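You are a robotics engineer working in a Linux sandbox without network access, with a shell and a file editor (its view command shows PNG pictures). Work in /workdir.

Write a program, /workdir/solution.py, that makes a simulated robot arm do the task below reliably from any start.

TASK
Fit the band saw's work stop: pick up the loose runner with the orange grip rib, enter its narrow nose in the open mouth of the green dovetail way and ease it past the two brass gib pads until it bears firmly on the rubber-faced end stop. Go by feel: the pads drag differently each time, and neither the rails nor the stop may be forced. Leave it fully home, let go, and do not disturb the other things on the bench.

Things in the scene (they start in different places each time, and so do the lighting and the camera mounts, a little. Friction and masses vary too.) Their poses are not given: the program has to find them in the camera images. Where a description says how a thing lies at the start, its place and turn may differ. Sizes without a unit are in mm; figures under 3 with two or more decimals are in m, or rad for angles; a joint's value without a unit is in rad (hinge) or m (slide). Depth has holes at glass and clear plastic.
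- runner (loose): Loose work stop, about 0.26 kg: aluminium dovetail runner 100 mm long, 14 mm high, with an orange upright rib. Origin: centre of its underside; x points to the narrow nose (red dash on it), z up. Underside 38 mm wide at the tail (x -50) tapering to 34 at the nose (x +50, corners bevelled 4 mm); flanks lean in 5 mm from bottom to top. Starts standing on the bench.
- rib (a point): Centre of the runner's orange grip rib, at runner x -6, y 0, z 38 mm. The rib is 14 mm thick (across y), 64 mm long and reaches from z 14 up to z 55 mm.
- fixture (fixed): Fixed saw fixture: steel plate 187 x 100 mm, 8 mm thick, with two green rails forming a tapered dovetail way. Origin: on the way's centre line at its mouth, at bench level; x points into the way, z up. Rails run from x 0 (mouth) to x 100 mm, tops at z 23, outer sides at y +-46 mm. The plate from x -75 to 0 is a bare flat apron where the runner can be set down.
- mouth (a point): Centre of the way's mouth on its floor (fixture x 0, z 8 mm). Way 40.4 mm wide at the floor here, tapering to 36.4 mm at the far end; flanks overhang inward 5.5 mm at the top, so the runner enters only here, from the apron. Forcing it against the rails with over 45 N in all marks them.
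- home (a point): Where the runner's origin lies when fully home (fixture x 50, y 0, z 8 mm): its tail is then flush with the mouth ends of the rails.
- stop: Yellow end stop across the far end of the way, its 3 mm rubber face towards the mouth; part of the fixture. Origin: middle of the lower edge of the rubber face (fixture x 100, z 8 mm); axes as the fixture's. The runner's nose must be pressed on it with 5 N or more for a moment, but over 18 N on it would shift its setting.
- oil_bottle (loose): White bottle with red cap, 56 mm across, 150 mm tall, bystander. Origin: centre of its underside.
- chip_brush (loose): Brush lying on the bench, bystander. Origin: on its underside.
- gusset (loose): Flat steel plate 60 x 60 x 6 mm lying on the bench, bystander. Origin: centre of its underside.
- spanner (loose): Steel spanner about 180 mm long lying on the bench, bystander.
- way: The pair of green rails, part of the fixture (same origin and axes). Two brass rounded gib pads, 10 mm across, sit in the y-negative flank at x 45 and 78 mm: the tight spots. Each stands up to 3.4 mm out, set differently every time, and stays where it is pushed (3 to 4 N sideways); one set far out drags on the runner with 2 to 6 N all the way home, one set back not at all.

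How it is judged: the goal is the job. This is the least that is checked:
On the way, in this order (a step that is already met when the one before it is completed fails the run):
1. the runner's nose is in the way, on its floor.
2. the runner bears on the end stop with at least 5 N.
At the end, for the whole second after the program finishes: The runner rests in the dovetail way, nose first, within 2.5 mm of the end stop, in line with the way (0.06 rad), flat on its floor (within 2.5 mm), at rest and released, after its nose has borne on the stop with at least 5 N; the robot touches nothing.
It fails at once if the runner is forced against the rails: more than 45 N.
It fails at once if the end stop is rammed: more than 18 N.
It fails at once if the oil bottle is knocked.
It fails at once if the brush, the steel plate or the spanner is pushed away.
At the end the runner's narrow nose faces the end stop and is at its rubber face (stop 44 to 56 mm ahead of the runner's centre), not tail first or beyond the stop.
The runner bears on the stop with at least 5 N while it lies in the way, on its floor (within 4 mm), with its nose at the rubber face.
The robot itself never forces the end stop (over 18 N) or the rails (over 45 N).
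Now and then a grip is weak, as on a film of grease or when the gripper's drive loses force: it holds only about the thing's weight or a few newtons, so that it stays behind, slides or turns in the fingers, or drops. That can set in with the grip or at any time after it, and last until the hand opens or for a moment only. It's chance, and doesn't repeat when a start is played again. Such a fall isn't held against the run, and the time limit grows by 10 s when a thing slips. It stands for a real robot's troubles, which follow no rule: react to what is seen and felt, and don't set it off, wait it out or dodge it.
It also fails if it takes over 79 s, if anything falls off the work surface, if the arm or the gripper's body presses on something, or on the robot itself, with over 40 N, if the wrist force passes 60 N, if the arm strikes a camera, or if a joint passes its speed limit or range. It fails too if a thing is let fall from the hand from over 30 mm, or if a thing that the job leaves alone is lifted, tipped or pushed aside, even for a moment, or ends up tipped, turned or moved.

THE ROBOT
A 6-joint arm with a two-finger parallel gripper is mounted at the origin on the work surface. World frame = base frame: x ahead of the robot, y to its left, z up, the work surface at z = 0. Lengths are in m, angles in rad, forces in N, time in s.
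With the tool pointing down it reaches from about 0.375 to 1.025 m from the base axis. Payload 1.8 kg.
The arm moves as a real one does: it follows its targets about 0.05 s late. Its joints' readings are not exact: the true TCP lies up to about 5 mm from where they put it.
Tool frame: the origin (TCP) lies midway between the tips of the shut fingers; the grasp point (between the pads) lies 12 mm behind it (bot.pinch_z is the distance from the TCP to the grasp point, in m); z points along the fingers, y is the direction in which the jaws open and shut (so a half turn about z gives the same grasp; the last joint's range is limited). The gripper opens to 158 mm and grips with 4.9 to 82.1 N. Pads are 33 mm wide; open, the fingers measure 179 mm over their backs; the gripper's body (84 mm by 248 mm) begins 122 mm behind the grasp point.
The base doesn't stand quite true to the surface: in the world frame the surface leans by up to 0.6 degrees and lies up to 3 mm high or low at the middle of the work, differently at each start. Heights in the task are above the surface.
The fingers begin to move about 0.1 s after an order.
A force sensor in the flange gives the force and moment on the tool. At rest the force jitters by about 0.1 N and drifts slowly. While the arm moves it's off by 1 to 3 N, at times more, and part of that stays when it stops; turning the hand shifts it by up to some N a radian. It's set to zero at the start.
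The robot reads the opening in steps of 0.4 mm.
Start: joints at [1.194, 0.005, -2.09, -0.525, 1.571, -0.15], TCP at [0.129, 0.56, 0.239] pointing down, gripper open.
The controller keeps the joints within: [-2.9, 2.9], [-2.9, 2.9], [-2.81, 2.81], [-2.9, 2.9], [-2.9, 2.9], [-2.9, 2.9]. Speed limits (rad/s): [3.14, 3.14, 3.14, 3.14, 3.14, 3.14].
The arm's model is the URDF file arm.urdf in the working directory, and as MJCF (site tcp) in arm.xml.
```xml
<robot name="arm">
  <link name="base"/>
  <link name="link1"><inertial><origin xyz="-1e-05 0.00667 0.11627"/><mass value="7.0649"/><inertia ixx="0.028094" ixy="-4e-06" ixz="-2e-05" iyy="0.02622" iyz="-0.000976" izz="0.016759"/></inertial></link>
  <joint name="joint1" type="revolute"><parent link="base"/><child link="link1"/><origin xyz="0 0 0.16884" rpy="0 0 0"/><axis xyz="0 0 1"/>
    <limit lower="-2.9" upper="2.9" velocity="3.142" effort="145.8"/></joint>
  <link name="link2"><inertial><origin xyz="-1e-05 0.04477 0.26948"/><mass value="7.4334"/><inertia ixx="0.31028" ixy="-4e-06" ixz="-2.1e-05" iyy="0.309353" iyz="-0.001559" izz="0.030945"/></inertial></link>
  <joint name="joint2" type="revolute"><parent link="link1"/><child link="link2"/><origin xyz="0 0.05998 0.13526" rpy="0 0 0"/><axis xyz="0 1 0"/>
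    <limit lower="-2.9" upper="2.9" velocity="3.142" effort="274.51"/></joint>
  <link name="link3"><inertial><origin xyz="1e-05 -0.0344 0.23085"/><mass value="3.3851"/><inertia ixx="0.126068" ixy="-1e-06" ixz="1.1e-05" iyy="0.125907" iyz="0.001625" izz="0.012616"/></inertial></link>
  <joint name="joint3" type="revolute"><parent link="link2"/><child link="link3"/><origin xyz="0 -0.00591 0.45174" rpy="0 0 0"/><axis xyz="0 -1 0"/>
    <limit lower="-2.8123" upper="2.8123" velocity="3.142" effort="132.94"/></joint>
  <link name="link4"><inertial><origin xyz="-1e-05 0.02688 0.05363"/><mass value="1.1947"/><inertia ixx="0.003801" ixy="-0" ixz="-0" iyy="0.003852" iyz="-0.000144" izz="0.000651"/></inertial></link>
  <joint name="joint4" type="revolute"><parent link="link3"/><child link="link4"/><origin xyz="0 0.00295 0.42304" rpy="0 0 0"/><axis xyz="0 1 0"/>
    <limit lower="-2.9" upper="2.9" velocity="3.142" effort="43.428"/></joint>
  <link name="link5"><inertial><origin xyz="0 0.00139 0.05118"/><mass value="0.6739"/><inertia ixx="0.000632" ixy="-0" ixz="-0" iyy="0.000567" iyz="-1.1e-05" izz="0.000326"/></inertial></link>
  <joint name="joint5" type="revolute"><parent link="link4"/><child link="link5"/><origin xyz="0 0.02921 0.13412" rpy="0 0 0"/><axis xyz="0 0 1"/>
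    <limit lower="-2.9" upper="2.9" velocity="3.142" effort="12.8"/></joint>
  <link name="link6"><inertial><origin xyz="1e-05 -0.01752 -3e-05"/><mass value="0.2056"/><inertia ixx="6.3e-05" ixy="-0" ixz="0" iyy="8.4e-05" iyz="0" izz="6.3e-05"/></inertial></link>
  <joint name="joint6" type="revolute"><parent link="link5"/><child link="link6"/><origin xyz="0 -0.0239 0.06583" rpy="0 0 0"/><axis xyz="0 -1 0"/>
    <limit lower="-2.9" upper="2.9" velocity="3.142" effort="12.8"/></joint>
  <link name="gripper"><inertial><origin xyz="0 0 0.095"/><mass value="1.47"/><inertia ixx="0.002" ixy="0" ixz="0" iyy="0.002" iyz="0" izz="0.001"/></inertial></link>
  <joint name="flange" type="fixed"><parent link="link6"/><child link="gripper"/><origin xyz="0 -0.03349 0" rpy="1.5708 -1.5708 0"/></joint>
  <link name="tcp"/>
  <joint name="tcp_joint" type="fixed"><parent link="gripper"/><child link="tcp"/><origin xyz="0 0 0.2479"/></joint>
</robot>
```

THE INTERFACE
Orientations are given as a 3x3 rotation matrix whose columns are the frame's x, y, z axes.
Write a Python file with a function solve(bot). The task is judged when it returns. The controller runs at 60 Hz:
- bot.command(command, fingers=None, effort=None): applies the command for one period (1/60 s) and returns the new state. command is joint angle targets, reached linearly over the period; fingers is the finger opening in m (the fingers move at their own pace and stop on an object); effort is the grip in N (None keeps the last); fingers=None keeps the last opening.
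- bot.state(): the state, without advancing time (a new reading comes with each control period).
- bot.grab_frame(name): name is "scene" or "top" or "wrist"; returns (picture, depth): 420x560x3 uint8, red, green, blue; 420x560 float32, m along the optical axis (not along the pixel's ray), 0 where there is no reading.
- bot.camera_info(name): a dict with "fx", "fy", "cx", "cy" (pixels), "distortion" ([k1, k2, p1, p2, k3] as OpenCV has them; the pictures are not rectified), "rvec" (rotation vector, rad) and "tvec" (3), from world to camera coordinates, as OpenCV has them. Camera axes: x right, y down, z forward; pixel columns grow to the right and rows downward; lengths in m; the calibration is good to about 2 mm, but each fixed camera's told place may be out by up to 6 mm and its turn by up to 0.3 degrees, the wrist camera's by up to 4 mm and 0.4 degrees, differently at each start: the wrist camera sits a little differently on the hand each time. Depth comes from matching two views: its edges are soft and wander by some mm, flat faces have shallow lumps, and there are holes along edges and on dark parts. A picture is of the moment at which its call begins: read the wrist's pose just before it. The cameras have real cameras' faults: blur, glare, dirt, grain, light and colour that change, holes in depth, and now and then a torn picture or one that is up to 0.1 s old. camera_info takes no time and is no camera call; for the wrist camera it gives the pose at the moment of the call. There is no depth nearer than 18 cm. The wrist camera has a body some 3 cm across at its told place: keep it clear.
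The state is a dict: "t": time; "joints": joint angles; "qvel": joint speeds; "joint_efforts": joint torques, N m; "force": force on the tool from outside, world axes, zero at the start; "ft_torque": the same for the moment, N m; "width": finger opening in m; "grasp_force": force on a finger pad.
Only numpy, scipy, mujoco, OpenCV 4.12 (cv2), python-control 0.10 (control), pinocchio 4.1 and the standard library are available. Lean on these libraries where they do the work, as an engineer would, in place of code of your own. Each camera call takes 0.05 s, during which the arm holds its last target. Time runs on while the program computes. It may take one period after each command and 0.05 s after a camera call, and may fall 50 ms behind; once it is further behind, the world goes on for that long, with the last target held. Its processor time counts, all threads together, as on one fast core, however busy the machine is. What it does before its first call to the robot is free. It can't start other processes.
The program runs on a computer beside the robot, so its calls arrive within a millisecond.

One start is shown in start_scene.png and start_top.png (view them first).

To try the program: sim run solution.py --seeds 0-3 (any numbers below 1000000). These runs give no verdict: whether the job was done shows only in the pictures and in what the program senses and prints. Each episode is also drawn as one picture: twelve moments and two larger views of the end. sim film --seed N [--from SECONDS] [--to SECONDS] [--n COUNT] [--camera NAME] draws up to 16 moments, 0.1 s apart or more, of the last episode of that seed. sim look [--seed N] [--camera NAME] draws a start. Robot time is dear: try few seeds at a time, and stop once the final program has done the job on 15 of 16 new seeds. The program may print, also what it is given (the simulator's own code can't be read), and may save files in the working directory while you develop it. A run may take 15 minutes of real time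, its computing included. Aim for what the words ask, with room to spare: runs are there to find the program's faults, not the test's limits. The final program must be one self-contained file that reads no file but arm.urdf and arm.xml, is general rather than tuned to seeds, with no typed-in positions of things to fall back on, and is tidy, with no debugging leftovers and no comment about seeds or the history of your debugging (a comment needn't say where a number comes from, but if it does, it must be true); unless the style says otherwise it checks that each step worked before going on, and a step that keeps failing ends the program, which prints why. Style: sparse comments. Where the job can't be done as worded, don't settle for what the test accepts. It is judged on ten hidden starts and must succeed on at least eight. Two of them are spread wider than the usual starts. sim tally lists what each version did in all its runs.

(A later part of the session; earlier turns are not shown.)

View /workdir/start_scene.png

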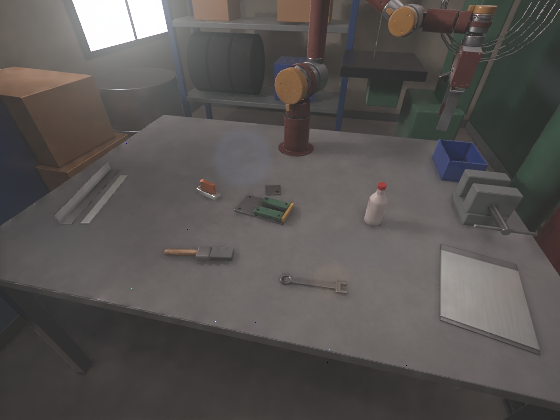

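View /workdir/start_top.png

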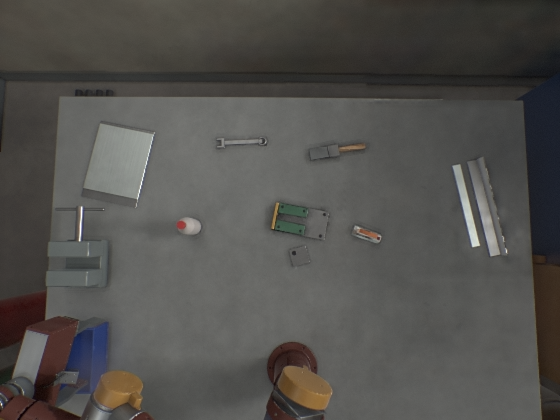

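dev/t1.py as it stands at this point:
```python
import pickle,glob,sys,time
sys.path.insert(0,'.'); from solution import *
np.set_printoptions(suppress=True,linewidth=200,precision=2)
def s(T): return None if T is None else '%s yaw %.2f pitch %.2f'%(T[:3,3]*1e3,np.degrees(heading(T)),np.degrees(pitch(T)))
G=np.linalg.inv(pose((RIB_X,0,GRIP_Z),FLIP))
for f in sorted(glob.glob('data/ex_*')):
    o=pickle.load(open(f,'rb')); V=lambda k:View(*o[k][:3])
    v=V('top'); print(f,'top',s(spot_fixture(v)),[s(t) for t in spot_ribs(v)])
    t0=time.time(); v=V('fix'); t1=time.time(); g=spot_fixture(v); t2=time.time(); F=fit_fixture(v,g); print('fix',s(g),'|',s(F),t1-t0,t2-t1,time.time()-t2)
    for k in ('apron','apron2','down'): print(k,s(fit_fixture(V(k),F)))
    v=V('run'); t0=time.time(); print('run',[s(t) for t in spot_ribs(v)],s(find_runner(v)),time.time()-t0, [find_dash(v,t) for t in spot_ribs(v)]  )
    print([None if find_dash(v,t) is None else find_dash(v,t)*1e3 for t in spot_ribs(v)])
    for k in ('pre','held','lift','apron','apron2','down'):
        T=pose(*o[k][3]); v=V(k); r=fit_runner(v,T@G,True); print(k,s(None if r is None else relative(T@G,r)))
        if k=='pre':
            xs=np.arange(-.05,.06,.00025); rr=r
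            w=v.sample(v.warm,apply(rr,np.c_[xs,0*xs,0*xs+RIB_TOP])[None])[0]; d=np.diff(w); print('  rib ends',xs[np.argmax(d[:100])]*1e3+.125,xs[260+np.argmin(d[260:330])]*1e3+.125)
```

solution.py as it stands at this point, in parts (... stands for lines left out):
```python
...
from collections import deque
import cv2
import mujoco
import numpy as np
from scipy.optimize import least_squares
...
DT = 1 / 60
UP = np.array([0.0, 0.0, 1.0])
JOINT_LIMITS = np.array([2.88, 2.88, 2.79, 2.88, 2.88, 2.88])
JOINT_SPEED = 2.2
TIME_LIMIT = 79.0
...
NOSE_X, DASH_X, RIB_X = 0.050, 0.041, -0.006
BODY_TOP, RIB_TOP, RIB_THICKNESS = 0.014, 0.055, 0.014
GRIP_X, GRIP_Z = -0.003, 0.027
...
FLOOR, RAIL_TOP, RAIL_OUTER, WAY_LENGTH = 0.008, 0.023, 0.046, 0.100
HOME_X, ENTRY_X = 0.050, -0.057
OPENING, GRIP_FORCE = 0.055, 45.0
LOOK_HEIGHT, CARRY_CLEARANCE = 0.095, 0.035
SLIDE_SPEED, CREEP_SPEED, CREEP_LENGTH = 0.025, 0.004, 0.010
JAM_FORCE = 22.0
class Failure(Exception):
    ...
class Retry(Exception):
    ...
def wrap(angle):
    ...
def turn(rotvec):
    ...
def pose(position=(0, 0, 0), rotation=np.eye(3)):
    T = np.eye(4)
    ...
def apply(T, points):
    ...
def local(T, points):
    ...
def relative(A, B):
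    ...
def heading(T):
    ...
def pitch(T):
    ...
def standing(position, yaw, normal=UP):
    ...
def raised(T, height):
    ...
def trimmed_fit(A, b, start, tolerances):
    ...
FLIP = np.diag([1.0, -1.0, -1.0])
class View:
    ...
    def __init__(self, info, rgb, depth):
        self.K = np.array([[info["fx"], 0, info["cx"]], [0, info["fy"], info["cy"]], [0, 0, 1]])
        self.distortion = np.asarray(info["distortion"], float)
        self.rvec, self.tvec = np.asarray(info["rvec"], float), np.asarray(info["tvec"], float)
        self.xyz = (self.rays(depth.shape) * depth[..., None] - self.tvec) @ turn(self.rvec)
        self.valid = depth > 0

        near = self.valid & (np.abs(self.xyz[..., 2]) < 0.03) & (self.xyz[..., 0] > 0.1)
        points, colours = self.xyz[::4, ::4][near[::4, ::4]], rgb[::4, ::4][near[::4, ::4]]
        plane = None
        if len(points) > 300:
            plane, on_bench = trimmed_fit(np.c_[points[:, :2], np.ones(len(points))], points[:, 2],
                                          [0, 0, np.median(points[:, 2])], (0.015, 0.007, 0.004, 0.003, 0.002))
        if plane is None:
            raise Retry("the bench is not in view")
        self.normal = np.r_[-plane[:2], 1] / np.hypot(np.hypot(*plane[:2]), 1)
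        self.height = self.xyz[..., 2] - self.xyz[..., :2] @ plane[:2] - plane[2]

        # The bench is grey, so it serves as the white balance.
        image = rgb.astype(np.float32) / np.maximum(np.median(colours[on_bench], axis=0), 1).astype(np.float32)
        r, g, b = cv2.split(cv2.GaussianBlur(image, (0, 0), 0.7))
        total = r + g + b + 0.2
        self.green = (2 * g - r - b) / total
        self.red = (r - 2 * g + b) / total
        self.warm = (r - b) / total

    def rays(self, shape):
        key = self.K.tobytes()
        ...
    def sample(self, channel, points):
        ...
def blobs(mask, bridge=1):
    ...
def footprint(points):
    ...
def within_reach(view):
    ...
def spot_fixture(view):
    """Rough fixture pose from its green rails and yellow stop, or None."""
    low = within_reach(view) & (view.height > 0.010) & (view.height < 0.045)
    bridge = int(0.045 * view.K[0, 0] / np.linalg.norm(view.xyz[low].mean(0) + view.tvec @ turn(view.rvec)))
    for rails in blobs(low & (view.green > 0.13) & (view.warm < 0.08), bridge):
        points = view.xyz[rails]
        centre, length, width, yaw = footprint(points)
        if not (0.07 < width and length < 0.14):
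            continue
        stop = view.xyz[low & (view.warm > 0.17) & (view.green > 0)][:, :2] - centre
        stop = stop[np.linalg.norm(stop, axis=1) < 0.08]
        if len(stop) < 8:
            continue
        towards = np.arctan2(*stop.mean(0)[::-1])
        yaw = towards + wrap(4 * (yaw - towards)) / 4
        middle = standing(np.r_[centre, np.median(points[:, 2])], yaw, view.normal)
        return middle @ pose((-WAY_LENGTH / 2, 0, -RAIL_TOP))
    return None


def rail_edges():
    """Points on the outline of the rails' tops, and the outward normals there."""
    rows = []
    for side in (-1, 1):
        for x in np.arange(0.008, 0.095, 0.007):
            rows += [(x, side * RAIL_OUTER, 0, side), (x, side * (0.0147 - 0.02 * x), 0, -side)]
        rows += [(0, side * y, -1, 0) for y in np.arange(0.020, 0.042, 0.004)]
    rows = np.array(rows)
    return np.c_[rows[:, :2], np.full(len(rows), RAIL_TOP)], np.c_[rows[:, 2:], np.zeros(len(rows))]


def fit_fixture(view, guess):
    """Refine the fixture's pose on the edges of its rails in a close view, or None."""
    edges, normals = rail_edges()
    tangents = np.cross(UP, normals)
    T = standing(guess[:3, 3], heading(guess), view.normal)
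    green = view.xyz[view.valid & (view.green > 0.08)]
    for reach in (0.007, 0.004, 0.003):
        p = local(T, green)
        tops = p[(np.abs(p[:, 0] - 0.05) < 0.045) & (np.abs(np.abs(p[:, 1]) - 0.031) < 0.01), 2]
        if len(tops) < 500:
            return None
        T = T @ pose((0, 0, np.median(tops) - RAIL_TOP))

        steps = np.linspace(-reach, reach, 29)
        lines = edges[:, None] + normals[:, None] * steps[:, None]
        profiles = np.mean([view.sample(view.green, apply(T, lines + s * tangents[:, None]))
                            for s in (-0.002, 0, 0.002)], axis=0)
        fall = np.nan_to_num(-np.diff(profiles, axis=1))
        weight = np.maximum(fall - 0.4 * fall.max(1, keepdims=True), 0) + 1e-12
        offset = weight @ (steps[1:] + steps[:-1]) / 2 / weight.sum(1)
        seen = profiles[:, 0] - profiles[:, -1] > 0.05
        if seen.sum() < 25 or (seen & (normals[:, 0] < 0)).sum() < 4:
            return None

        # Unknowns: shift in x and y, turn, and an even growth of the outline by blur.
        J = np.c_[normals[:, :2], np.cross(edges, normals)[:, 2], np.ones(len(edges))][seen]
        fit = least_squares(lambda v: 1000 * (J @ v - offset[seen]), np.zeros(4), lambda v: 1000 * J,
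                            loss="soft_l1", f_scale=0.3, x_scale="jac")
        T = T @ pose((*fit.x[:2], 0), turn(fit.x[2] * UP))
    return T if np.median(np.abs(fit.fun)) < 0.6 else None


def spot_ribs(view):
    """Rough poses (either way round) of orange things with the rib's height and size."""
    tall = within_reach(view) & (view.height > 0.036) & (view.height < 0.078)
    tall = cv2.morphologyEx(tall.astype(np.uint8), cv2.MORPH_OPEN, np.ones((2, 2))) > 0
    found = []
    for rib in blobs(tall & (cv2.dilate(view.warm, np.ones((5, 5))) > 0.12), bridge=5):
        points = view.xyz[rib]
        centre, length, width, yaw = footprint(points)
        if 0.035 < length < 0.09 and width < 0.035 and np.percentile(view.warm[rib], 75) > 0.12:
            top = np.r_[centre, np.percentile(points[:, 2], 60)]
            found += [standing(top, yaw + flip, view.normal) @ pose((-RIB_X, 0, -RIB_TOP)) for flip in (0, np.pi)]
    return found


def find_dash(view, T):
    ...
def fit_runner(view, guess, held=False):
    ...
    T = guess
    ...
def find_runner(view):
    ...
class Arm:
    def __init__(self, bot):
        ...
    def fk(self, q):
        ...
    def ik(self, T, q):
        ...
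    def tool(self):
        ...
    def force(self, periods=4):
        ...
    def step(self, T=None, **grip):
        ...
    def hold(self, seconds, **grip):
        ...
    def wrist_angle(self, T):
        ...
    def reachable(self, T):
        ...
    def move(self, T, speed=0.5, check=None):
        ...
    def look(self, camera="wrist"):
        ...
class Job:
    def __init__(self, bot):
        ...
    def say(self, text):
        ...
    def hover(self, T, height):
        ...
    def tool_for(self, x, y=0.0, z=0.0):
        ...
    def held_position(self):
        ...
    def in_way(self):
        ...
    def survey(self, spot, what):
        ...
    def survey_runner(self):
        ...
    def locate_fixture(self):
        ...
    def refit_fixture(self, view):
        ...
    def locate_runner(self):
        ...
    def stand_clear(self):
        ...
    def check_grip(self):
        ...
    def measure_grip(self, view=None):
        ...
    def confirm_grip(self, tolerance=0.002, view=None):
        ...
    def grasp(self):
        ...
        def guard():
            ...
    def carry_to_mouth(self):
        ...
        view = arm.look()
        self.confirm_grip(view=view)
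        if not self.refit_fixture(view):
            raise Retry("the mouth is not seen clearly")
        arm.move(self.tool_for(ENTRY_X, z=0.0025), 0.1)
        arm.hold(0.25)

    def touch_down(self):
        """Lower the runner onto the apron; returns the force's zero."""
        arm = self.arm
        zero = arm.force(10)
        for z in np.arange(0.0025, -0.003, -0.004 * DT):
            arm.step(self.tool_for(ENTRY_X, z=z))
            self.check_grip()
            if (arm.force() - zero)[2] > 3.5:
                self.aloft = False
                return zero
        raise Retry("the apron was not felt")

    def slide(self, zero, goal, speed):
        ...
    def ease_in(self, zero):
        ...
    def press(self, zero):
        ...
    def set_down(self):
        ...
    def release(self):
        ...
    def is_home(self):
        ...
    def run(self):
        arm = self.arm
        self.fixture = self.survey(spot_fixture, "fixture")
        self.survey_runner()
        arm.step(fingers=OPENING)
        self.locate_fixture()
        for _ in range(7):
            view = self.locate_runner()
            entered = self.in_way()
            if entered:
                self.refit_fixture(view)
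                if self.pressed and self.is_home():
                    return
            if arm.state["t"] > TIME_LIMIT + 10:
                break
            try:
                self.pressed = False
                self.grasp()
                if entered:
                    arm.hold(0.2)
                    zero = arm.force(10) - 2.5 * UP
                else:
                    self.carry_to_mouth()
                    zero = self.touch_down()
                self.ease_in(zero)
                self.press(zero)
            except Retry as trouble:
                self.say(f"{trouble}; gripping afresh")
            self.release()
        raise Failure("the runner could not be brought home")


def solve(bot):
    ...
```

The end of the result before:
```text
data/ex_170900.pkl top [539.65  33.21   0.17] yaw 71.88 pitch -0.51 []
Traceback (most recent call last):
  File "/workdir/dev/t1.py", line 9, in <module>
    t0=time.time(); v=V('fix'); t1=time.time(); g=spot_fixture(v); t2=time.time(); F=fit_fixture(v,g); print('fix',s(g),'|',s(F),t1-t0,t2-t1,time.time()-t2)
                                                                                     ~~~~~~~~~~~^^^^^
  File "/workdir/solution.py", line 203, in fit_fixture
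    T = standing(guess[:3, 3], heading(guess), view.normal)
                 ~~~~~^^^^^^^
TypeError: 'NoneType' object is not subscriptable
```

```bash
cd /workdir; cat > dev/t2.py <<'E'
import pickle,glob,sys,time
sys.path.insert(0,'.'); from solution import *
rows=[]
cm=lambda a,lo,hi:cv2.applyColorMap(np.clip((a-lo)/(hi-lo)*255,0,255).astype(np.uint8),cv2.COLORMAP_JET)
for f in sorted(glob.glob('data/ex_*')):
    o=pickle.load(open(f,'rb')); V=lambda k:View(*o[k][:3])
    v=V('top'); w=V('fix'); c=lambda a:cv2.resize(a[140:300,190:420],(322,224),interpolation=cv2.INTER_NEAREST); d=lambda a:a[40:264,120:442]
    rows.append(np.hstack([c(cm(v.green,-.1,.5)),c(cm(v.warm,-.1,.5)),c(cm(v.height,0,.06)),d(cm(w.green,-.1,.5)),d(cm(w.warm,-.1,.5))]))
    tall = within_reach(v) & (v.height > 0.036) & (v.height < 0.078)
    for b in blobs(tall & (cv2.dilate(v.warm, np.ones((5, 5))) > 0.12), bridge=5): print(b.sum(),footprint(v.xyz[b]),np.percentile(v.warm[b],75))
    print()
cv2.imwrite('m.png',np.vstack(rows))
E
python3 dev/t2.py
```

View /workdir/m.png

```text
61 (array([ 0.58473587, -0.14674801]), 0.06932533532381058, 0.013598964549601078, np.float64(2.156537303269104)) 0.24415863

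64 (array([ 0.56990021, -0.3298839 ]), 0.05953599885106087, 0.015012565068900585, np.float64(2.0175540832232985)) 0.22224173

79 (array([ 0.40129587, -0.2160621 ]), 0.0615810789167881, 0.016872867941856384, np.float64(3.032143257532207)) 0.21841088
```

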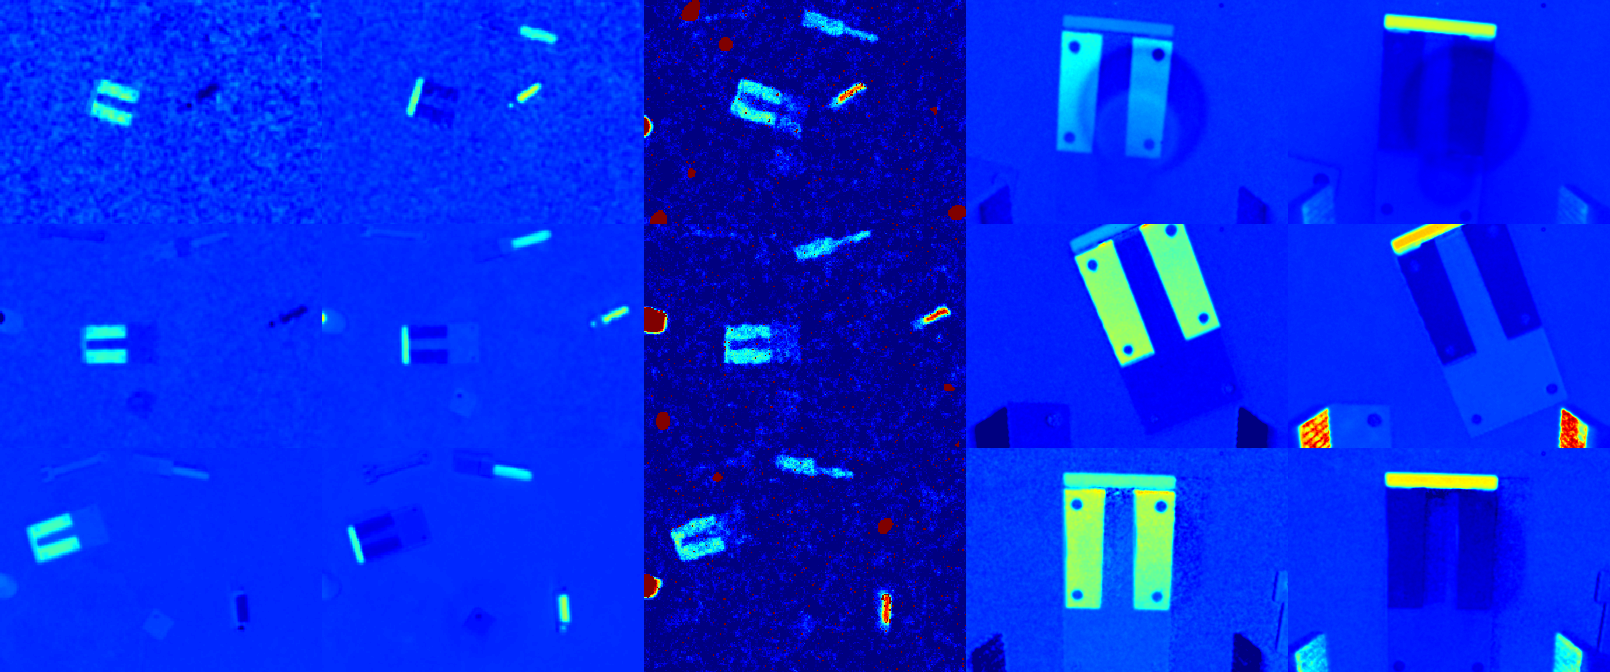

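```bash
cd /workdir; python3 - <<'E'
s=open('solution.py').read()
s=s.replace("""    tall = cv2.morphologyEx(tall.astype(np.uint8), cv2.MORPH_OPEN, np.ones((2, 2))) > 0
""","")
s=s.replace("""        self.xyz = (self.rays""","""        depth = cv2.medianBlur(depth, 3)
        self.xyz = (self.rays""")
s=s.replace("""        self.warm = (r - b) / total
""","""        self.warm = (r - b) / total
        noise = np.std(self.green[::4, ::4][near[::4, ::4]][on_bench])
        self.is_green = (cv2.medianBlur(self.green, 3) > np.clip(3 * noise, 0.05, 0.11)) & (self.warm < 0.06)
""")
s=s.replace("low & (view.green > 0.13) & (view.warm < 0.08)","low & view.is_green").replace("view.valid & (view.green > 0.08)","view.valid & view.is_green")
s=s.replace("(view.warm > 0.17) & (view.green > 0)","(view.warm > 0.12) & (view.green > -0.02)")
open('solution.py','w').write(s)
E
python3 dev/t1.py
```

```text
data/ex_170900.pkl top [542.84  30.26  -1.32] yaw 75.39 pitch -0.49 ['[ 582.17 -143.28  -10.54] yaw 121.78 pitch -0.22', '[ 588.49 -153.48  -10.59] yaw -58.22 pitch 0.22']
fix [531.43  29.32  -4.38] yaw 74.27 pitch -0.68 | None 0.12931585311889648 0.01050877571105957 0.004846334457397461
Traceback (most recent call last):
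  File "/workdir/dev/t1.py", line 10, in <module>
    for k in ('apron','apron2','down'): print(k,s(fit_fixture(V(k),F)))
                                                  ~~~~~~~~~~~^^^^^^^^
  File "/workdir/solution.py", line 206, in fit_fixture
    T = standing(guess[:3, 3], heading(guess), view.normal)
                 ~~~~~^^^^^^^
TypeError: 'NoneType' object is not subscriptable
```

```bash
cd /workdir; cat > dev/t3.py <<'E'
import pickle,glob,sys,time
sys.path.insert(0,'.'); from solution import *
rows=[]
for f in sorted(glob.glob('data/ex_*')):
    o=pickle.load(open(f,'rb')); v=View(*o['fix'][:3]); T=spot_fixture(v)
    x,y=np.meshgrid(np.arange(-20,125,.3)/1e3,np.arange(-60,60,.3)/1e3)
    g=v.sample(v.green,apply(T,np.dstack([x,y,0*x+RAIL_TOP])))
    im=cv2.cvtColor(np.clip(np.nan_to_num(g)*700+60,0,255).astype(np.uint8),cv2.COLOR_GRAY2BGR)
    for e in rail_edges()[0]: cv2.circle(im,(int((e[0]*1e3+20)/.3),int((e[1]*1e3+60)/.3)),2,(0,0,255),-1)
    rows.append(im); print(fit_fixture(v,T), np.isnan(g).mean())
cv2.imwrite('m.png',np.hstack(rows))
E
python3 dev/t3.py
```

View /workdir/m.png

```text
None 0.0
[[-6.00992000e-02 -9.98192319e-01 -4.24555149e-04  4.85831304e-01]
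 [ 9.98162277e-01 -6.00940756e-02 -7.79552648e-03  8.08359404e-02]
 [ 7.75592141e-03 -8.92279840e-04  9.99969524e-01 -3.61652533e-03]
 [ 0.00000000e+00  0.00000000e+00  0.00000000e+00  1.00000000e+00]] 0.007474173553719008
[[-0.31233581 -0.94983602  0.01605879  0.60382194]
 [ 0.94994837 -0.31240212 -0.00173685  0.18214567]
 [ 0.00666652  0.01471254  0.99986954 -0.00259121]
 [ 0.          0.          0.          1.        ]] 0.0
```

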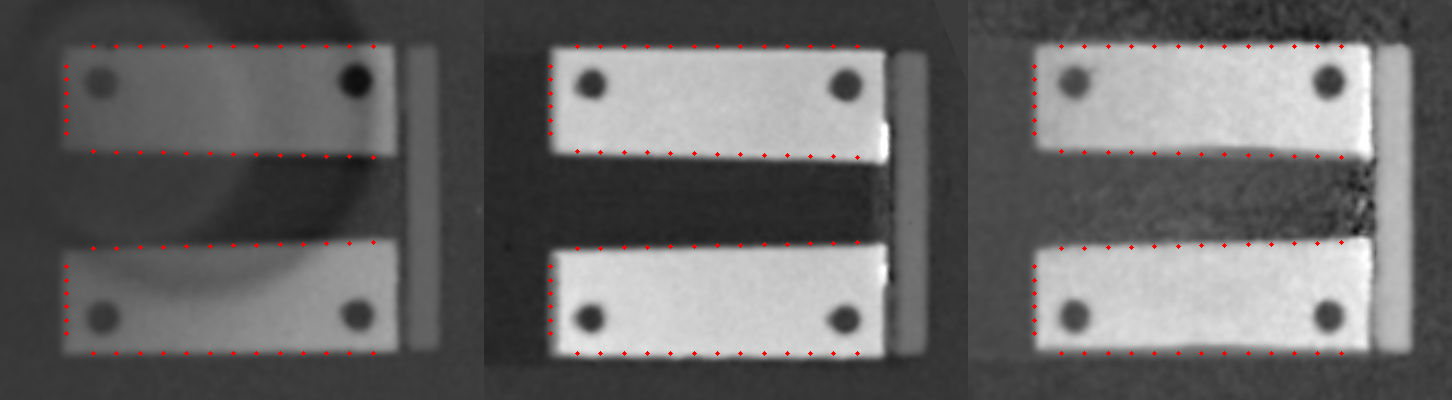

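```bash
cd /workdir; python3 - <<'E'
s=open('solution.py').read()
s=s.replace("""        rows += [(0, side * y, -1, 0) for y in np.arange(0.020, 0.042, 0.004)]
""","""        for y in np.arange(0.020, 0.042, 0.004):
            rows += [(0, side * y, -1, 0), (WAY_LENGTH, side * y, 1, 0)]
""")
s=s.replace("profiles[:, -1] > 0.05","profiles[:, -1] > 0.02").replace("(normals[:, 0] < 0)","(normals[:, 0] != 0)")
open('solution.py','w').write(s)
E
python3 dev/t1.py
```

```text
data/ex_170900.pkl top [542.84  30.26  -1.32] yaw 75.39 pitch -0.49 ['[ 582.17 -143.28  -10.54] yaw 121.78 pitch -0.22', '[ 588.49 -153.48  -10.59] yaw -58.22 pitch 0.22']
fix [531.43  29.32  -4.38] yaw 74.27 pitch -0.68 | [530.99  28.05  -4.4 ] yaw 73.77 pitch -0.67 0.04401040077209473 0.007426023483276367 0.012974977493286133
apron [531.2   28.44  -4.  ] yaw 73.92 pitch -0.71
apron2 [531.35  28.61  -3.88] yaw 73.98 pitch -0.71
down [531.21  28.27  -3.84] yaw 73.98 pitch -0.71
run ['[ 572.84 -144.27   -6.12] yaw 125.99 pitch -0.76', '[ 579.89 -153.98   -6.28] yaw -54.01 pitch 0.76'] [ 570.8  -141.24   -5.97] yaw 125.28 pitch -0.85 0.0221712589263916 [array([ 0.04, -0.  ]), None]
[array([44.54, -0.58]), None]
pre [ 1.71 -0.06  1.44] yaw -0.00 pitch -0.94
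  rib ends -38.37499999999999 26.875000000000064
held [ 1.64 -0.42  1.7 ] yaw -0.00 pitch -0.85
lift [ 1.53 -0.43  1.72] yaw -0.00 pitch -0.93
apron [ 1.67 -0.53  1.71] yaw 0.00 pitch -0.82
apron2 [ 1.67 -0.48  1.72] yaw -0.00 pitch -1.01
down [ 1.67 -0.46  1.74] yaw 0.00 pitch -0.93
data/ex_170909.pkl top [488.32  76.2   -1.09] yaw 91.49 pitch 0.04 ['[ 568.23 -325.34   -4.51] yaw 115.74 pitch 0.27', '[ 573.44 -336.15   -4.45] yaw -64.26 pitch -0.27']
fix [486.6   79.96  -3.75] yaw 93.33 pitch -0.44 | [485.92  80.2   -3.62] yaw 93.50 pitch -0.44 0.02452826499938965 0.010622739791870117 0.012949466705322266
apron [485.72  80.94  -3.37] yaw 93.28 pitch -0.47
apron2 [485.98  80.77  -3.26] yaw 93.29 pitch -0.47
down [485.96  80.63  -3.18] yaw 93.27 pitch -0.47
run ['[ 564.26 -321.82   -4.51] yaw 115.74 pitch -0.28', '[ 569.47 -332.63   -4.57] yaw -64.26 pitch 0.28'] [ 563.15 -319.79   -4.4 ] yaw 116.55 pitch -0.00 0.01854109764099121 [array([0.04, 0.  ]), None]
[array([43.3 ,  0.71]), None]
pre [-0.44  0.25  1.52] yaw 0.00 pitch -0.49
  rib ends -38.12499999999999 24.875000000000064
held [-0.71  0.69  1.69] yaw 0.00 pitch -0.52
lift [-0.71  0.67  1.75] yaw 0.00 pitch -0.44
apron [-0.67  0.65  1.76] yaw -0.00 pitch -0.41
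apron2 [-0.7   0.66  1.75] yaw 0.00 pitch -0.35
down [-0.7   0.58  1.78] yaw -0.00 pitch -0.53
data/ex_170933.pkl top [606.92 195.31 -10.54] yaw 108.63 pitch -0.45 ['[ 396.68 -215.33  -12.29] yaw 179.16 pitch -0.58', '[ 408.68 -215.51  -12.41] yaw -0.84 pitch 0.58']
fix [602.96 181.82  -2.74] yaw 108.41 pitch -0.39 | [603.77 182.41  -2.59] yaw 108.30 pitch -0.38 0.01774144172668457 0.008625984191894531 0.013251781463623047
apron [603.53 182.64  -2.32] yaw 108.56 pitch -0.40
apron2 [603.46 182.47  -2.33] yaw 108.61 pitch -0.41
down [603.53 182.07  -2.33] yaw 108.50 pitch -0.40
run ['[ 413.07 -222.35   -0.49] yaw 3.70 pitch 0.45', '[ 401.1  -223.12   -0.4 ] yaw -176.30 pitch -0.45'] [ 398.95 -223.11   -0.27] yaw -177.29 pitch -0.41 0.019141435623168945 [None, array([ 0.04, -0.  ])]
[None, array([43.15, -0.82])]
pre [-1.19  0.13  2.96] yaw 0.00 pitch -0.38
  rib ends -38.62499999999999 26.625000000000064
held [-1.13  3.24  2.62] yaw -0.00 pitch -0.64
lift [-1.22  3.31  2.61] yaw 0.00 pitch -0.52
apron [-1.22  3.38  2.54] yaw -0.00 pitch -0.49
apron2 [-1.21  3.32  2.5 ] yaw -0.00 pitch -0.49
down [-1.13  3.39  2.57] yaw 0.00 pitch -0.55
```

```bash
cd /workdir; cat > dev/hook.py <<'E'

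import pickle, time as _t, sys as _s
LOG, VIEWS = [], []
_step, _look, _solve, _init = Arm.step, Arm.look, solve, Job.__init__
J = []
def init(self, bot):
    _init(self, bot); J.append(self)
def step(self, T=None, **k):
    _step(self, T, **k)
    j = J[0]; f = _s._getframe(1); names = []
    while f and len(names) < 5: names.append(f.f_code.co_name); f = f.f_back
    LOG.append((self.state, self.q, self.target, j.fixture, j.grip, names))
def look(self, camera='wrist'):
    v = _look(self, camera); VIEWS.append((self.state['t'], camera, v.raw, self.state['joints'], J[0].grip, J[0].fixture)); return v
_vi = View.__init__
def vi(self, *a):
    self.raw = a; _vi(self, *a)
View.__init__ = vi; Arm.step = step; Arm.look = look; Job.__init__ = init
def solve(bot):
    try: _solve(bot)
    finally:
        n = 'data/r_%07d.pkl' % (_t.time() * 100 % 1e7); pickle.dump((LOG, VIEWS), open(n, 'wb')); print(n)
E
cat > dev/go.sh <<'E'
cat solution.py dev/hook.py > dev/logged.py; sim run dev/logged.py --seeds $1
E
sh dev/go.sh 1-3; python3 -c "import matplotlib"
```

```text
seed 1: ran (20.83 s, 0.2 s of it while the program computed)
  peaks (forces smoothed over 0.04 s; joint_speed as a share of its limit): {'wrist_N': 3.05, 'joint_speed': 0.7}
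  printed:
    [  6.2 s] the runner is not where it was expected
    [ 10.4 s] the runner is not where it was expected
    [ 19.3 s] stopped: cannot find the runner standing upright
    data/r_1756444.pkl
seed 2: ran (26.47 s)
  peaks (forces smoothed over 0.04 s; joint_speed as a share of its limit): {'wrist_N': 15.14, 'joint_speed': 0.69}
  printed:
    [ 23.6 s] pressed the stop with about 10.5 N over a drag of 1.2 N
    [ 25.0 s] runner [ 1.2  1.3 -0. ] mm and -0.014 rad from home
    [ 25.0 s] the runner is home
    data/r_1758310.pkl
seed 3: ran (29.75 s)
  peaks (forces smoothed over 0.04 s; joint_speed as a share of its limit): {'wrist_N': 15.26, 'joint_speed': 0.68}
  printed:
    [ 26.8 s] pressed the stop with about 10.3 N over a drag of 2.2 N
    [ 28.3 s] runner [0.8 0.5 0.1] mm and -0.003 rad from home
    [ 28.3 s] the runner is home
    data/r_1758390.pkl
seed 1 drawn, picture: /workdir/pics/film_7_1.png
seed 2 drawn, picture: /workdir/pics/film_7_2.png
seed 3 drawn, picture: /workdir/pics/film_7_3.png
3 run
```

```bash
cd /workdir; cat > dev/t4.py <<'E'
import pickle,glob,sys,time
sys.path.insert(0,'.'); from solution import *
np.set_printoptions(suppress=True,linewidth=200,precision=2)
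def s(T): return None if T is None else '%s yaw %.2f pitch %.2f'%(T[:3,3]*1e3,np.degrees(heading(T)),np.degrees(pitch(T)))
L,V=pickle.load(open(sys.argv[1],'rb')); ims=[]
for t,c,raw,q,g,F in V:
    v=View(*raw); print(round(t,1),c,[(s(T),find_dash(v,T)) for T in spot_ribs(v)][:2],s(find_runner(v)))
    im=raw[1][...,::-1].copy(); cv2.putText(im,'%.1f'%t,(5,25),0,.8,(0,255,255),2); ims.append(im)
ims=ims[-12:]
while len(ims)%3: ims.append(0*ims[0])
cv2.imwrite('m.png',np.vstack([np.hstack(ims[i:i+3]) for i in range(0,len(ims),3)]))
E
python3 dev/t4.py data/r_1756444.pkl
cat > dev/pl.py <<'E'
import pickle,sys
sys.path.insert(0,'.'); from solution import *
import matplotlib; matplotlib.use('Agg'); import matplotlib.pyplot as plt
class B:
    def state(s): return {'joints':np.zeros(6),'force':np.zeros(3)}
A=Arm(B()); fs=sys.argv[1:]; fig,ax=plt.subplots(4,len(fs),figsize=(8*len(fs),12),squeeze=False)
for k,f in enumerate(fs):
    L,V=pickle.load(open(f,'rb')); L=[l for l in L if l[4] is not None and l[3] is not None]
    i0=next((i for i,l in enumerate(L) if 'touch_down' in l[5]),30); z=np.mean([l[0]['force'] for l in L[i0-10:i0]],0); L=L[i0-10:]
    t=np.array([l[0]['t'] for l in L]); F=np.array([(l[0]['force']-z)@l[3][:3,:3] for l in L])
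    M=[relative(l[3],A.fk(l[0]['joints'])@l[4]) for l in L]; C=np.array([relative(l[3],l[2]@l[4])[:3,3] for l in L])*1e3; P=np.array([m[:3,3] for m in M])*1e3
    ax[0,k].plot(t,F*[-1,1,1]); ax[0,k].set_title(f)
    ax[1,k].plot(t,np.c_[C[:,0]-P[:,0],P[:,1],P[:,2]-8]); ax[1,k].plot(t,np.c_[C[:,1],C[:,2]-8],':'); ax[1,k].plot(t,[np.degrees(pitch(m)) for m in M],'k'); ax[1,k].set_ylim(-4,8)
    ax[2,k].plot(P[:,0],-F[:,0]); ax[3,k].plot(P[:,0],-F[:,0],'.-'); ax[3,k].set_xlim(38,56)
    for a in ax[:,k]: a.grid()
plt.tight_layout(); plt.savefig('m2.png',dpi=min(90,220/len(fs)))
E
python3 dev/pl.py data/r_1758310.pkl data/r_1758390.pkl
```

View /workdir/m.png

View /workdir/m2.png

View /workdir/pics/film_7_2.png

```text
0.2 top [('[ 393.36 -215.35  -13.67] yaw 176.76 pitch -0.60', array([0.04, 0.  ])), ('[ 405.34 -216.02  -13.8 ] yaw -3.24 pitch 0.60', None)] None
0.7 top [('[ 393.25 -213.5   -11.12] yaw 173.42 pitch -0.61', None), ('[ 405.17 -214.88  -11.25] yaw -6.58 pitch 0.61', None)] None
3.8 wrist [] None
6.2 wrist [] None
8.7 top [('[ 393.31 -215.44  -11.9 ] yaw 176.35 pitch -0.59', array([0.04, 0.  ])), ('[ 405.29 -216.2   -12.02] yaw -3.65 pitch 0.59', None)] None
10.4 wrist [] None
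12.9 top [('[ 393.35 -215.34  -11.57] yaw 176.59 pitch -0.60', array([0.04, 0.  ])), ('[ 405.33 -216.05  -11.7 ] yaw -3.41 pitch 0.60', None)] None
14.6 wrist [('[ 402.26 -223.4    -0.56] yaw 12.12 pitch 0.51', None), ('[ 390.53 -225.92   -0.45] yaw -167.88 pitch -0.51', array([ 0.04, -0.01]))] [ 394.01 -224.75   -0.27] yaw -178.87 pitch -0.60
19.3 wrist [('[ 412.79 -222.23   -0.55] yaw 3.28 pitch 0.44', array([ 0.04, -0.  ])), ('[ 400.81 -222.91   -0.46] yaw -176.72 pitch -0.44', array([ 0.04, -0.  ]))] [ 409.99 -222.74   -0.45] yaw -1.98 pitch 0.65
```

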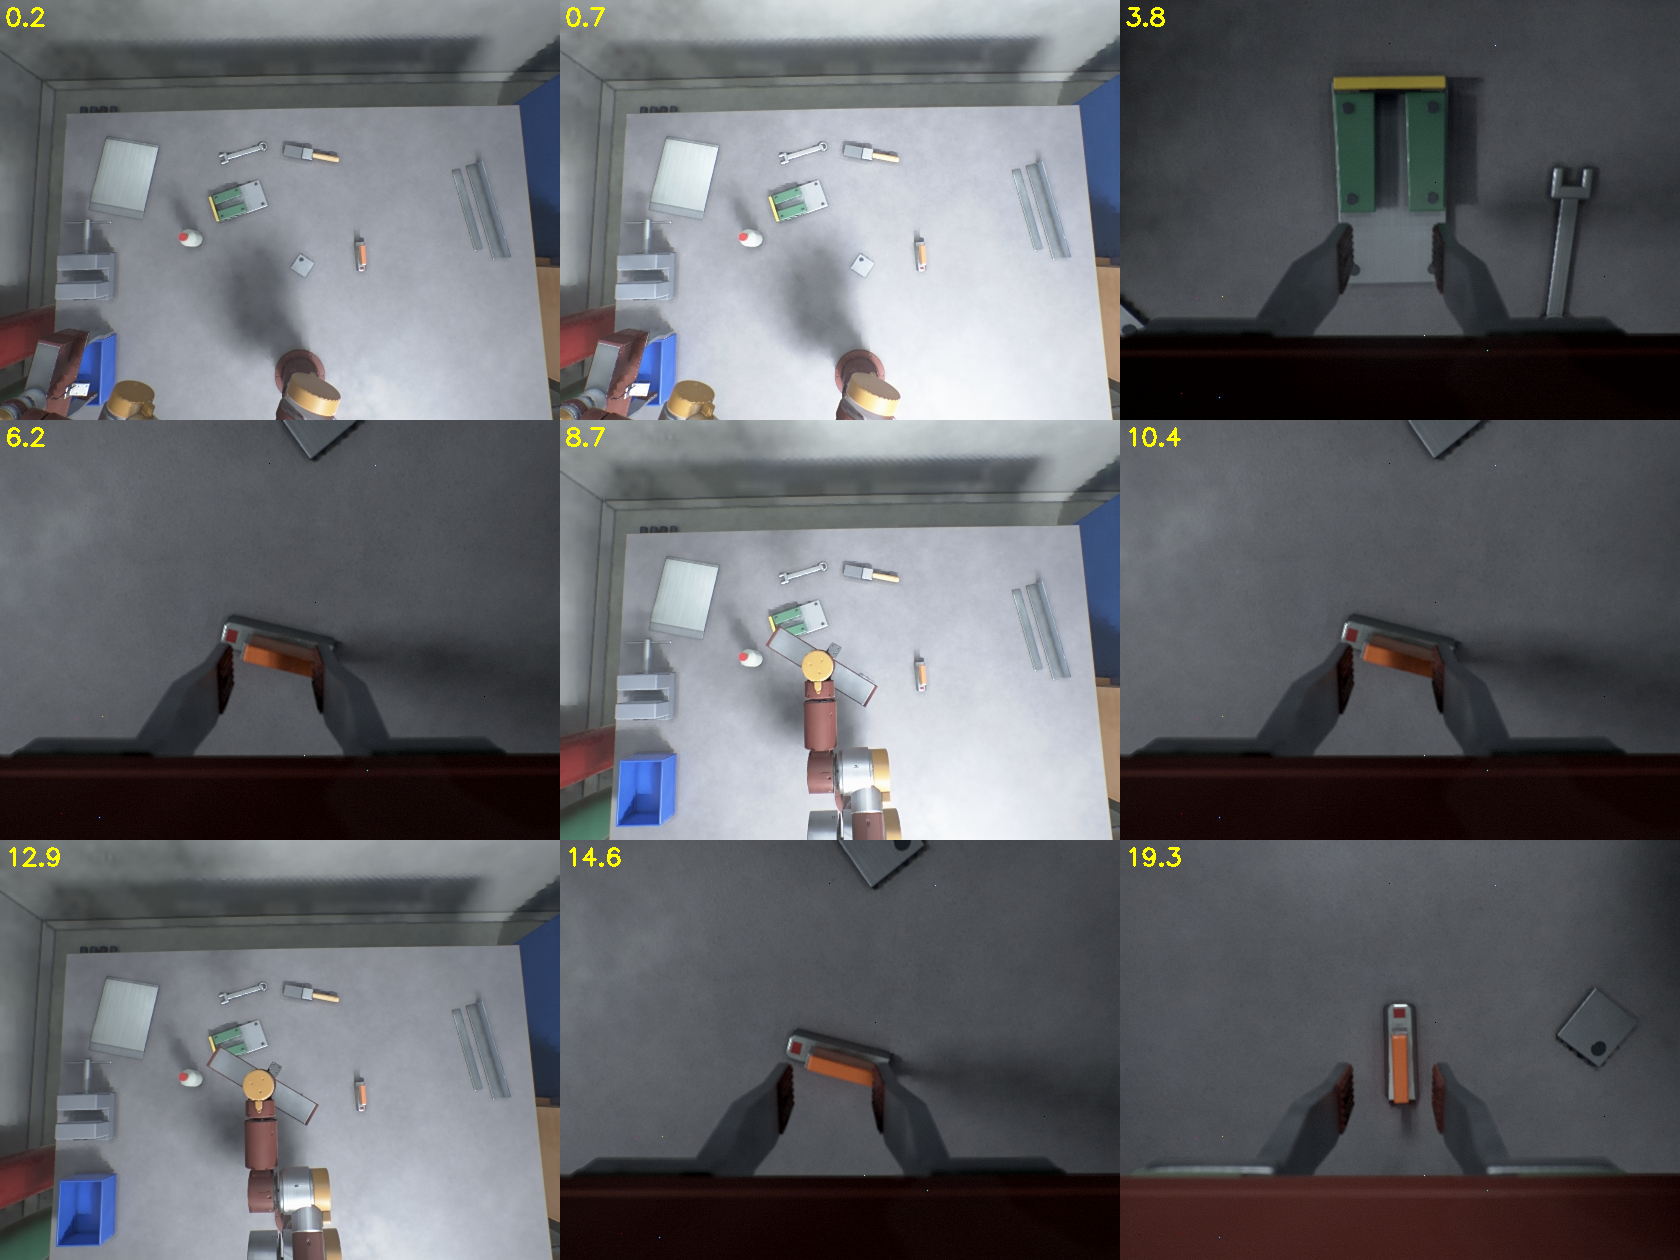

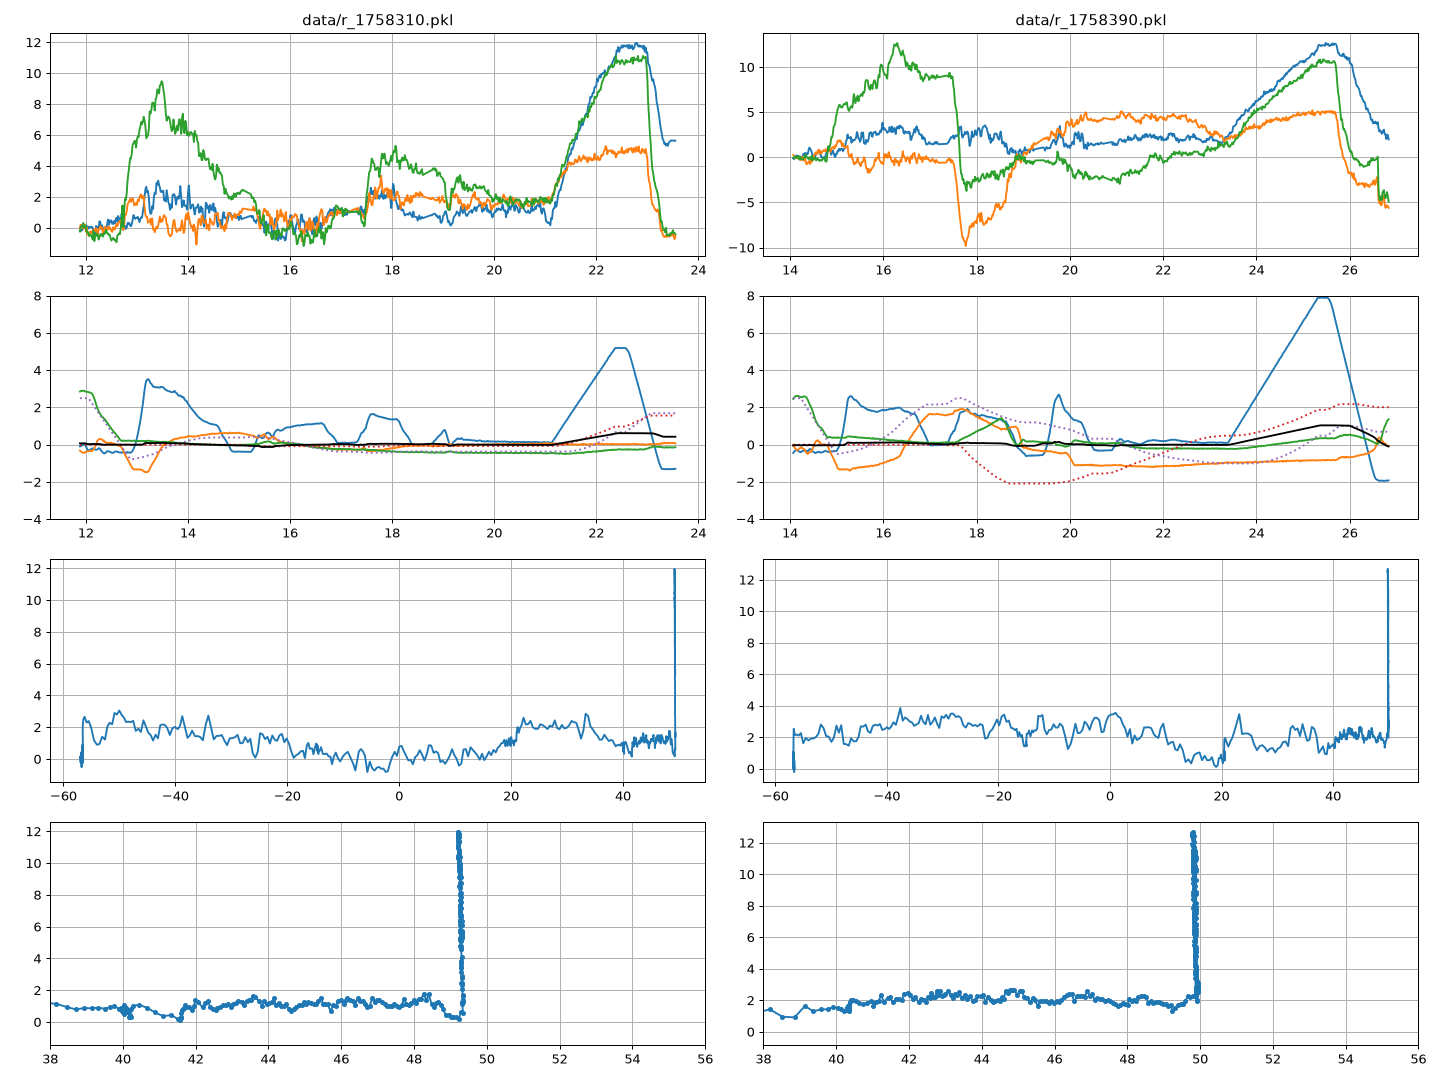

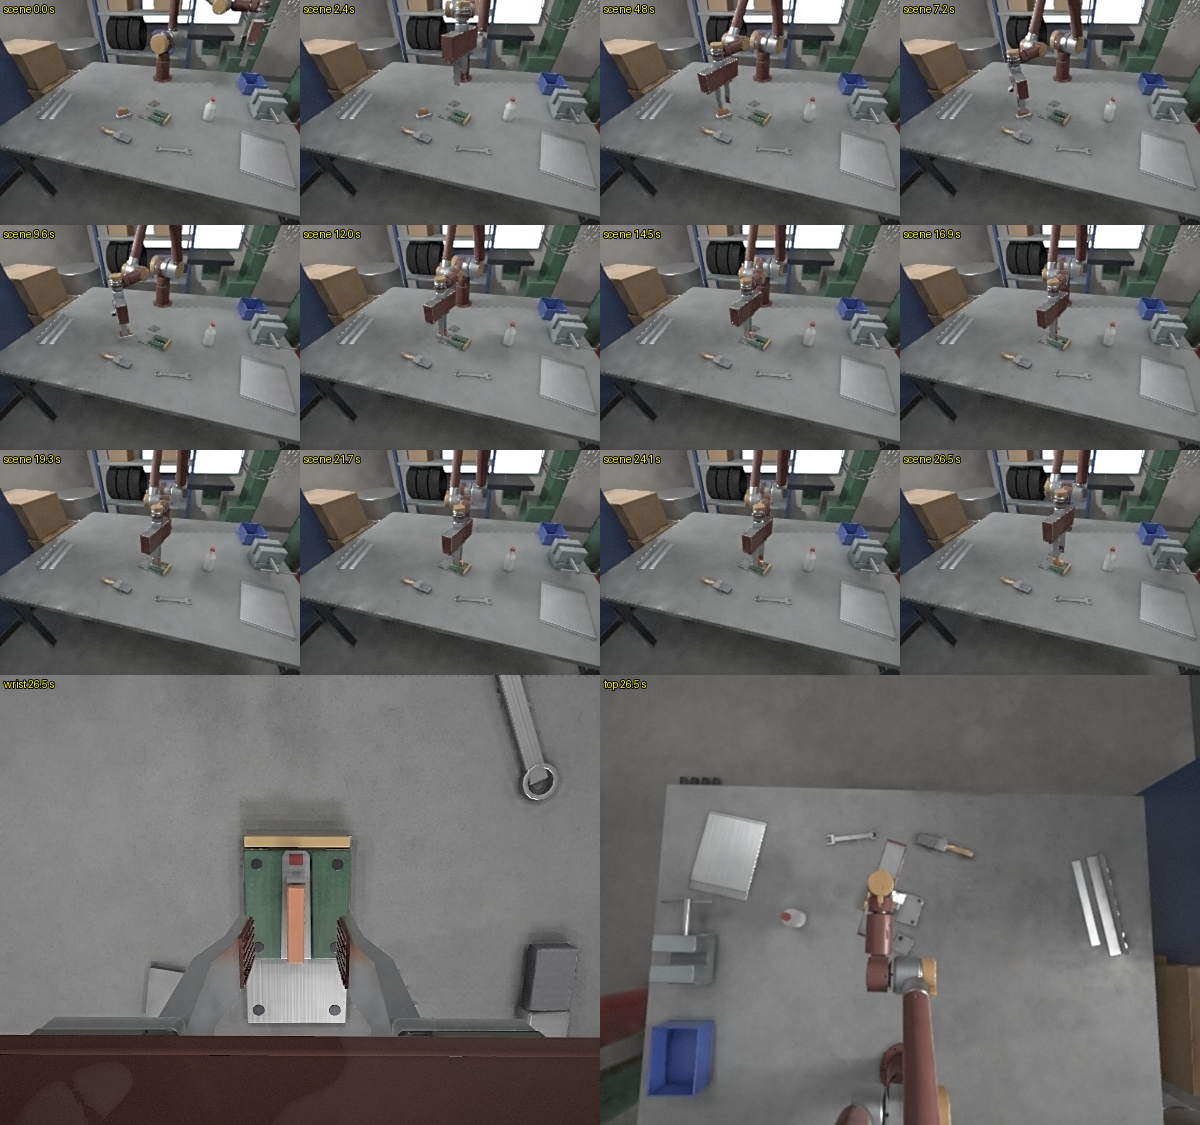

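```bash
cd /workdir; cat > dev/t5.py <<'E'
import pickle,glob,sys,time
sys.path.insert(0,'.'); from solution import *
np.set_printoptions(suppress=True,linewidth=200,precision=2)
def s(T): return None if T is None else '%s yaw %.2f pitch %.2f'%(T[:3,3]*1e3,np.degrees(heading(T)),np.degrees(pitch(T)))
class B:
    def state(s): return {'joints':np.zeros(6),'force':np.zeros(3)}
A=Arm(B())
for f in sys.argv[1:]:
  L,V=pickle.load(open(f,'rb')); F0=L[-1][3]; print(f)
  for t,c,raw,q,g,F in V[2:]:
    if c!='wrist': continue
    v=View(*raw); f=fit_fixture(v,F0); r=find_runner(v) if g is None else fit_runner(v,A.fk(q)@g,True)
    print(round(t,1),'fix',s(f if f is None else relative(F0,f)),'| run',s(r if r is None else relative(F0,r)),'|',s(None if g is None or r is None else relative(A.fk(q)@g,r)))
E
python3 dev/t5.py data/r_1758310.pkl data/r_1758390.pkl
```

```text
data/r_1758310.pkl
3.9 fix [-1.11 -0.09 -0.29] yaw -0.24 pitch 0.04 | run None | None
5.2 fix None | run [-155.43  -81.72    0.29] yaw 50.10 pitch -0.25 | None
6.4 fix None | run [-152.1   -86.23    0.46] yaw 52.41 pitch -0.16 | None
8.2 fix None | run [-152.46  -86.13    0.82] yaw 52.34 pitch -0.24 | [ 0.62 -0.37  0.9 ] yaw -0.00 pitch -0.08
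9.2 fix None | run [-150.99  -85.44   37.22] yaw 52.43 pitch -0.15 | [ 0.05  0.07 -0.04] yaw 0.00 pitch 0.03
10.6 fix [-0.68 -0.42  0.07] yaw -0.10 pitch 0.01 | run [-57.59  -0.36  34.42] yaw -0.23 pitch -0.10 | [ 0.15 -0.15  0.02] yaw 0.00 pitch -0.10
11.4 fix [-0.  0. -0.] yaw -0.00 pitch 0.00 | run [-57.83  -0.3   12.2 ] yaw -0.14 pitch 0.20 | [-0.17  0.07  0.01] yaw 0.00 pitch 0.19
15.1 fix [-1.3  -0.5  -0.01] yaw -0.03 pitch 0.04 | run [-14.55   0.52   8.02] yaw 0.02 pitch -0.06 | [ 0.07 -0.08  0.03] yaw -0.00 pitch -0.02
17.1 fix [-1.48 -0.41 -0.23] yaw -0.18 pitch 0.07 | run [19.97 -0.28  7.75] yaw 0.01 pitch -0.01 | [ 0.06 -0.02 -0.02] yaw -0.00 pitch -0.04
18.6 fix [-2.08 -0.43 -0.34] yaw -0.18 pitch 0.08 | run [40.02 -0.07  7.59] yaw 0.02 pitch 0.06 | [ 0.   -0.03 -0.02] yaw -0.00 pitch 0.03
23.6 fix [-2.28 -0.43 -0.36] yaw -0.20 pitch 0.10 | run [49.25  0.07  7.88] yaw 0.06 pitch 0.48 | [-0.05  0.    0.02] yaw -0.00 pitch 0.05
25.0 fix [-2.29 -0.94 -0.49] yaw -0.13 pitch 0.10 | run [48.9   0.22  7.4 ] yaw -0.95 pitch -0.02 | None
data/r_1758390.pkl
3.8 fix [ 0.06 -0.   -0.19] yaw -0.04 pitch 0.04 | run None | None
5.9 fix None | run [-403.37  -51.6     1.86] yaw 22.09 pitch 0.06 | None
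6.6 fix None | run [-404.    -52.46    1.67] yaw 23.07 pitch -0.07 | None
8.4 fix None | run [-404.05  -51.85    2.01] yaw 23.10 pitch 0.14 | [0.27 0.63 1.14] yaw 0.00 pitch 0.23
9.3 fix None | run [-403.83  -51.9    38.9 ] yaw 23.05 pitch 0.13 | [ 0.02 -0.12 -0.02] yaw 0.00 pitch -0.10
12.7 fix [ 0.2  -0.36  0.14] yaw 0.15 pitch 0.03 | run [-57.12  -0.04  34.98] yaw -0.06 pitch 0.10 | [-0.05  0.09  0.03] yaw -0.00 pitch 0.04
13.6 fix [0. 0. 0.] yaw -0.00 pitch -0.00 | run [-57.03  -0.69  12.6 ] yaw 0.11 pitch -0.01 | [0.09 0.   0.03] yaw -0.00 pitch -0.10
17.2 fix [-0.6  -0.51  0.  ] yaw 0.07 pitch 0.06 | run [-14.97   1.61   8.11] yaw 0.01 pitch 0.01 | [ 0.01 -0.03  0.  ] yaw -0.00 pitch -0.03
19.2 fix [-0.63 -0.77 -0.12] yaw 0.17 pitch 0.09 | run [20.46 -0.29  8.13] yaw 0.04 pitch 0.07 | [-0.12  0.   -0.04] yaw 0.00 pitch 0.12
20.7 fix [-1.08 -0.9  -0.21] yaw 0.18 pitch 0.10 | run [40.34 -1.08  8.08] yaw 0.02 pitch -0.05 | [0.03 0.03 0.01] yaw 0.00 pitch -0.03
26.8 fix [-1.68 -0.84 -0.26] yaw 0.24 pitch 0.13 | run [49.88 -0.17  9.33] yaw 0.08 pitch 0.06 | [-0.03 -0.11 -0.04] yaw -0.00 pitch 0.15
28.3 fix [-1.   -0.36 -0.28] yaw -0.08 pitch 0.11 | run [49.83  0.05  7.73] yaw -0.24 pitch -0.01 | None
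```

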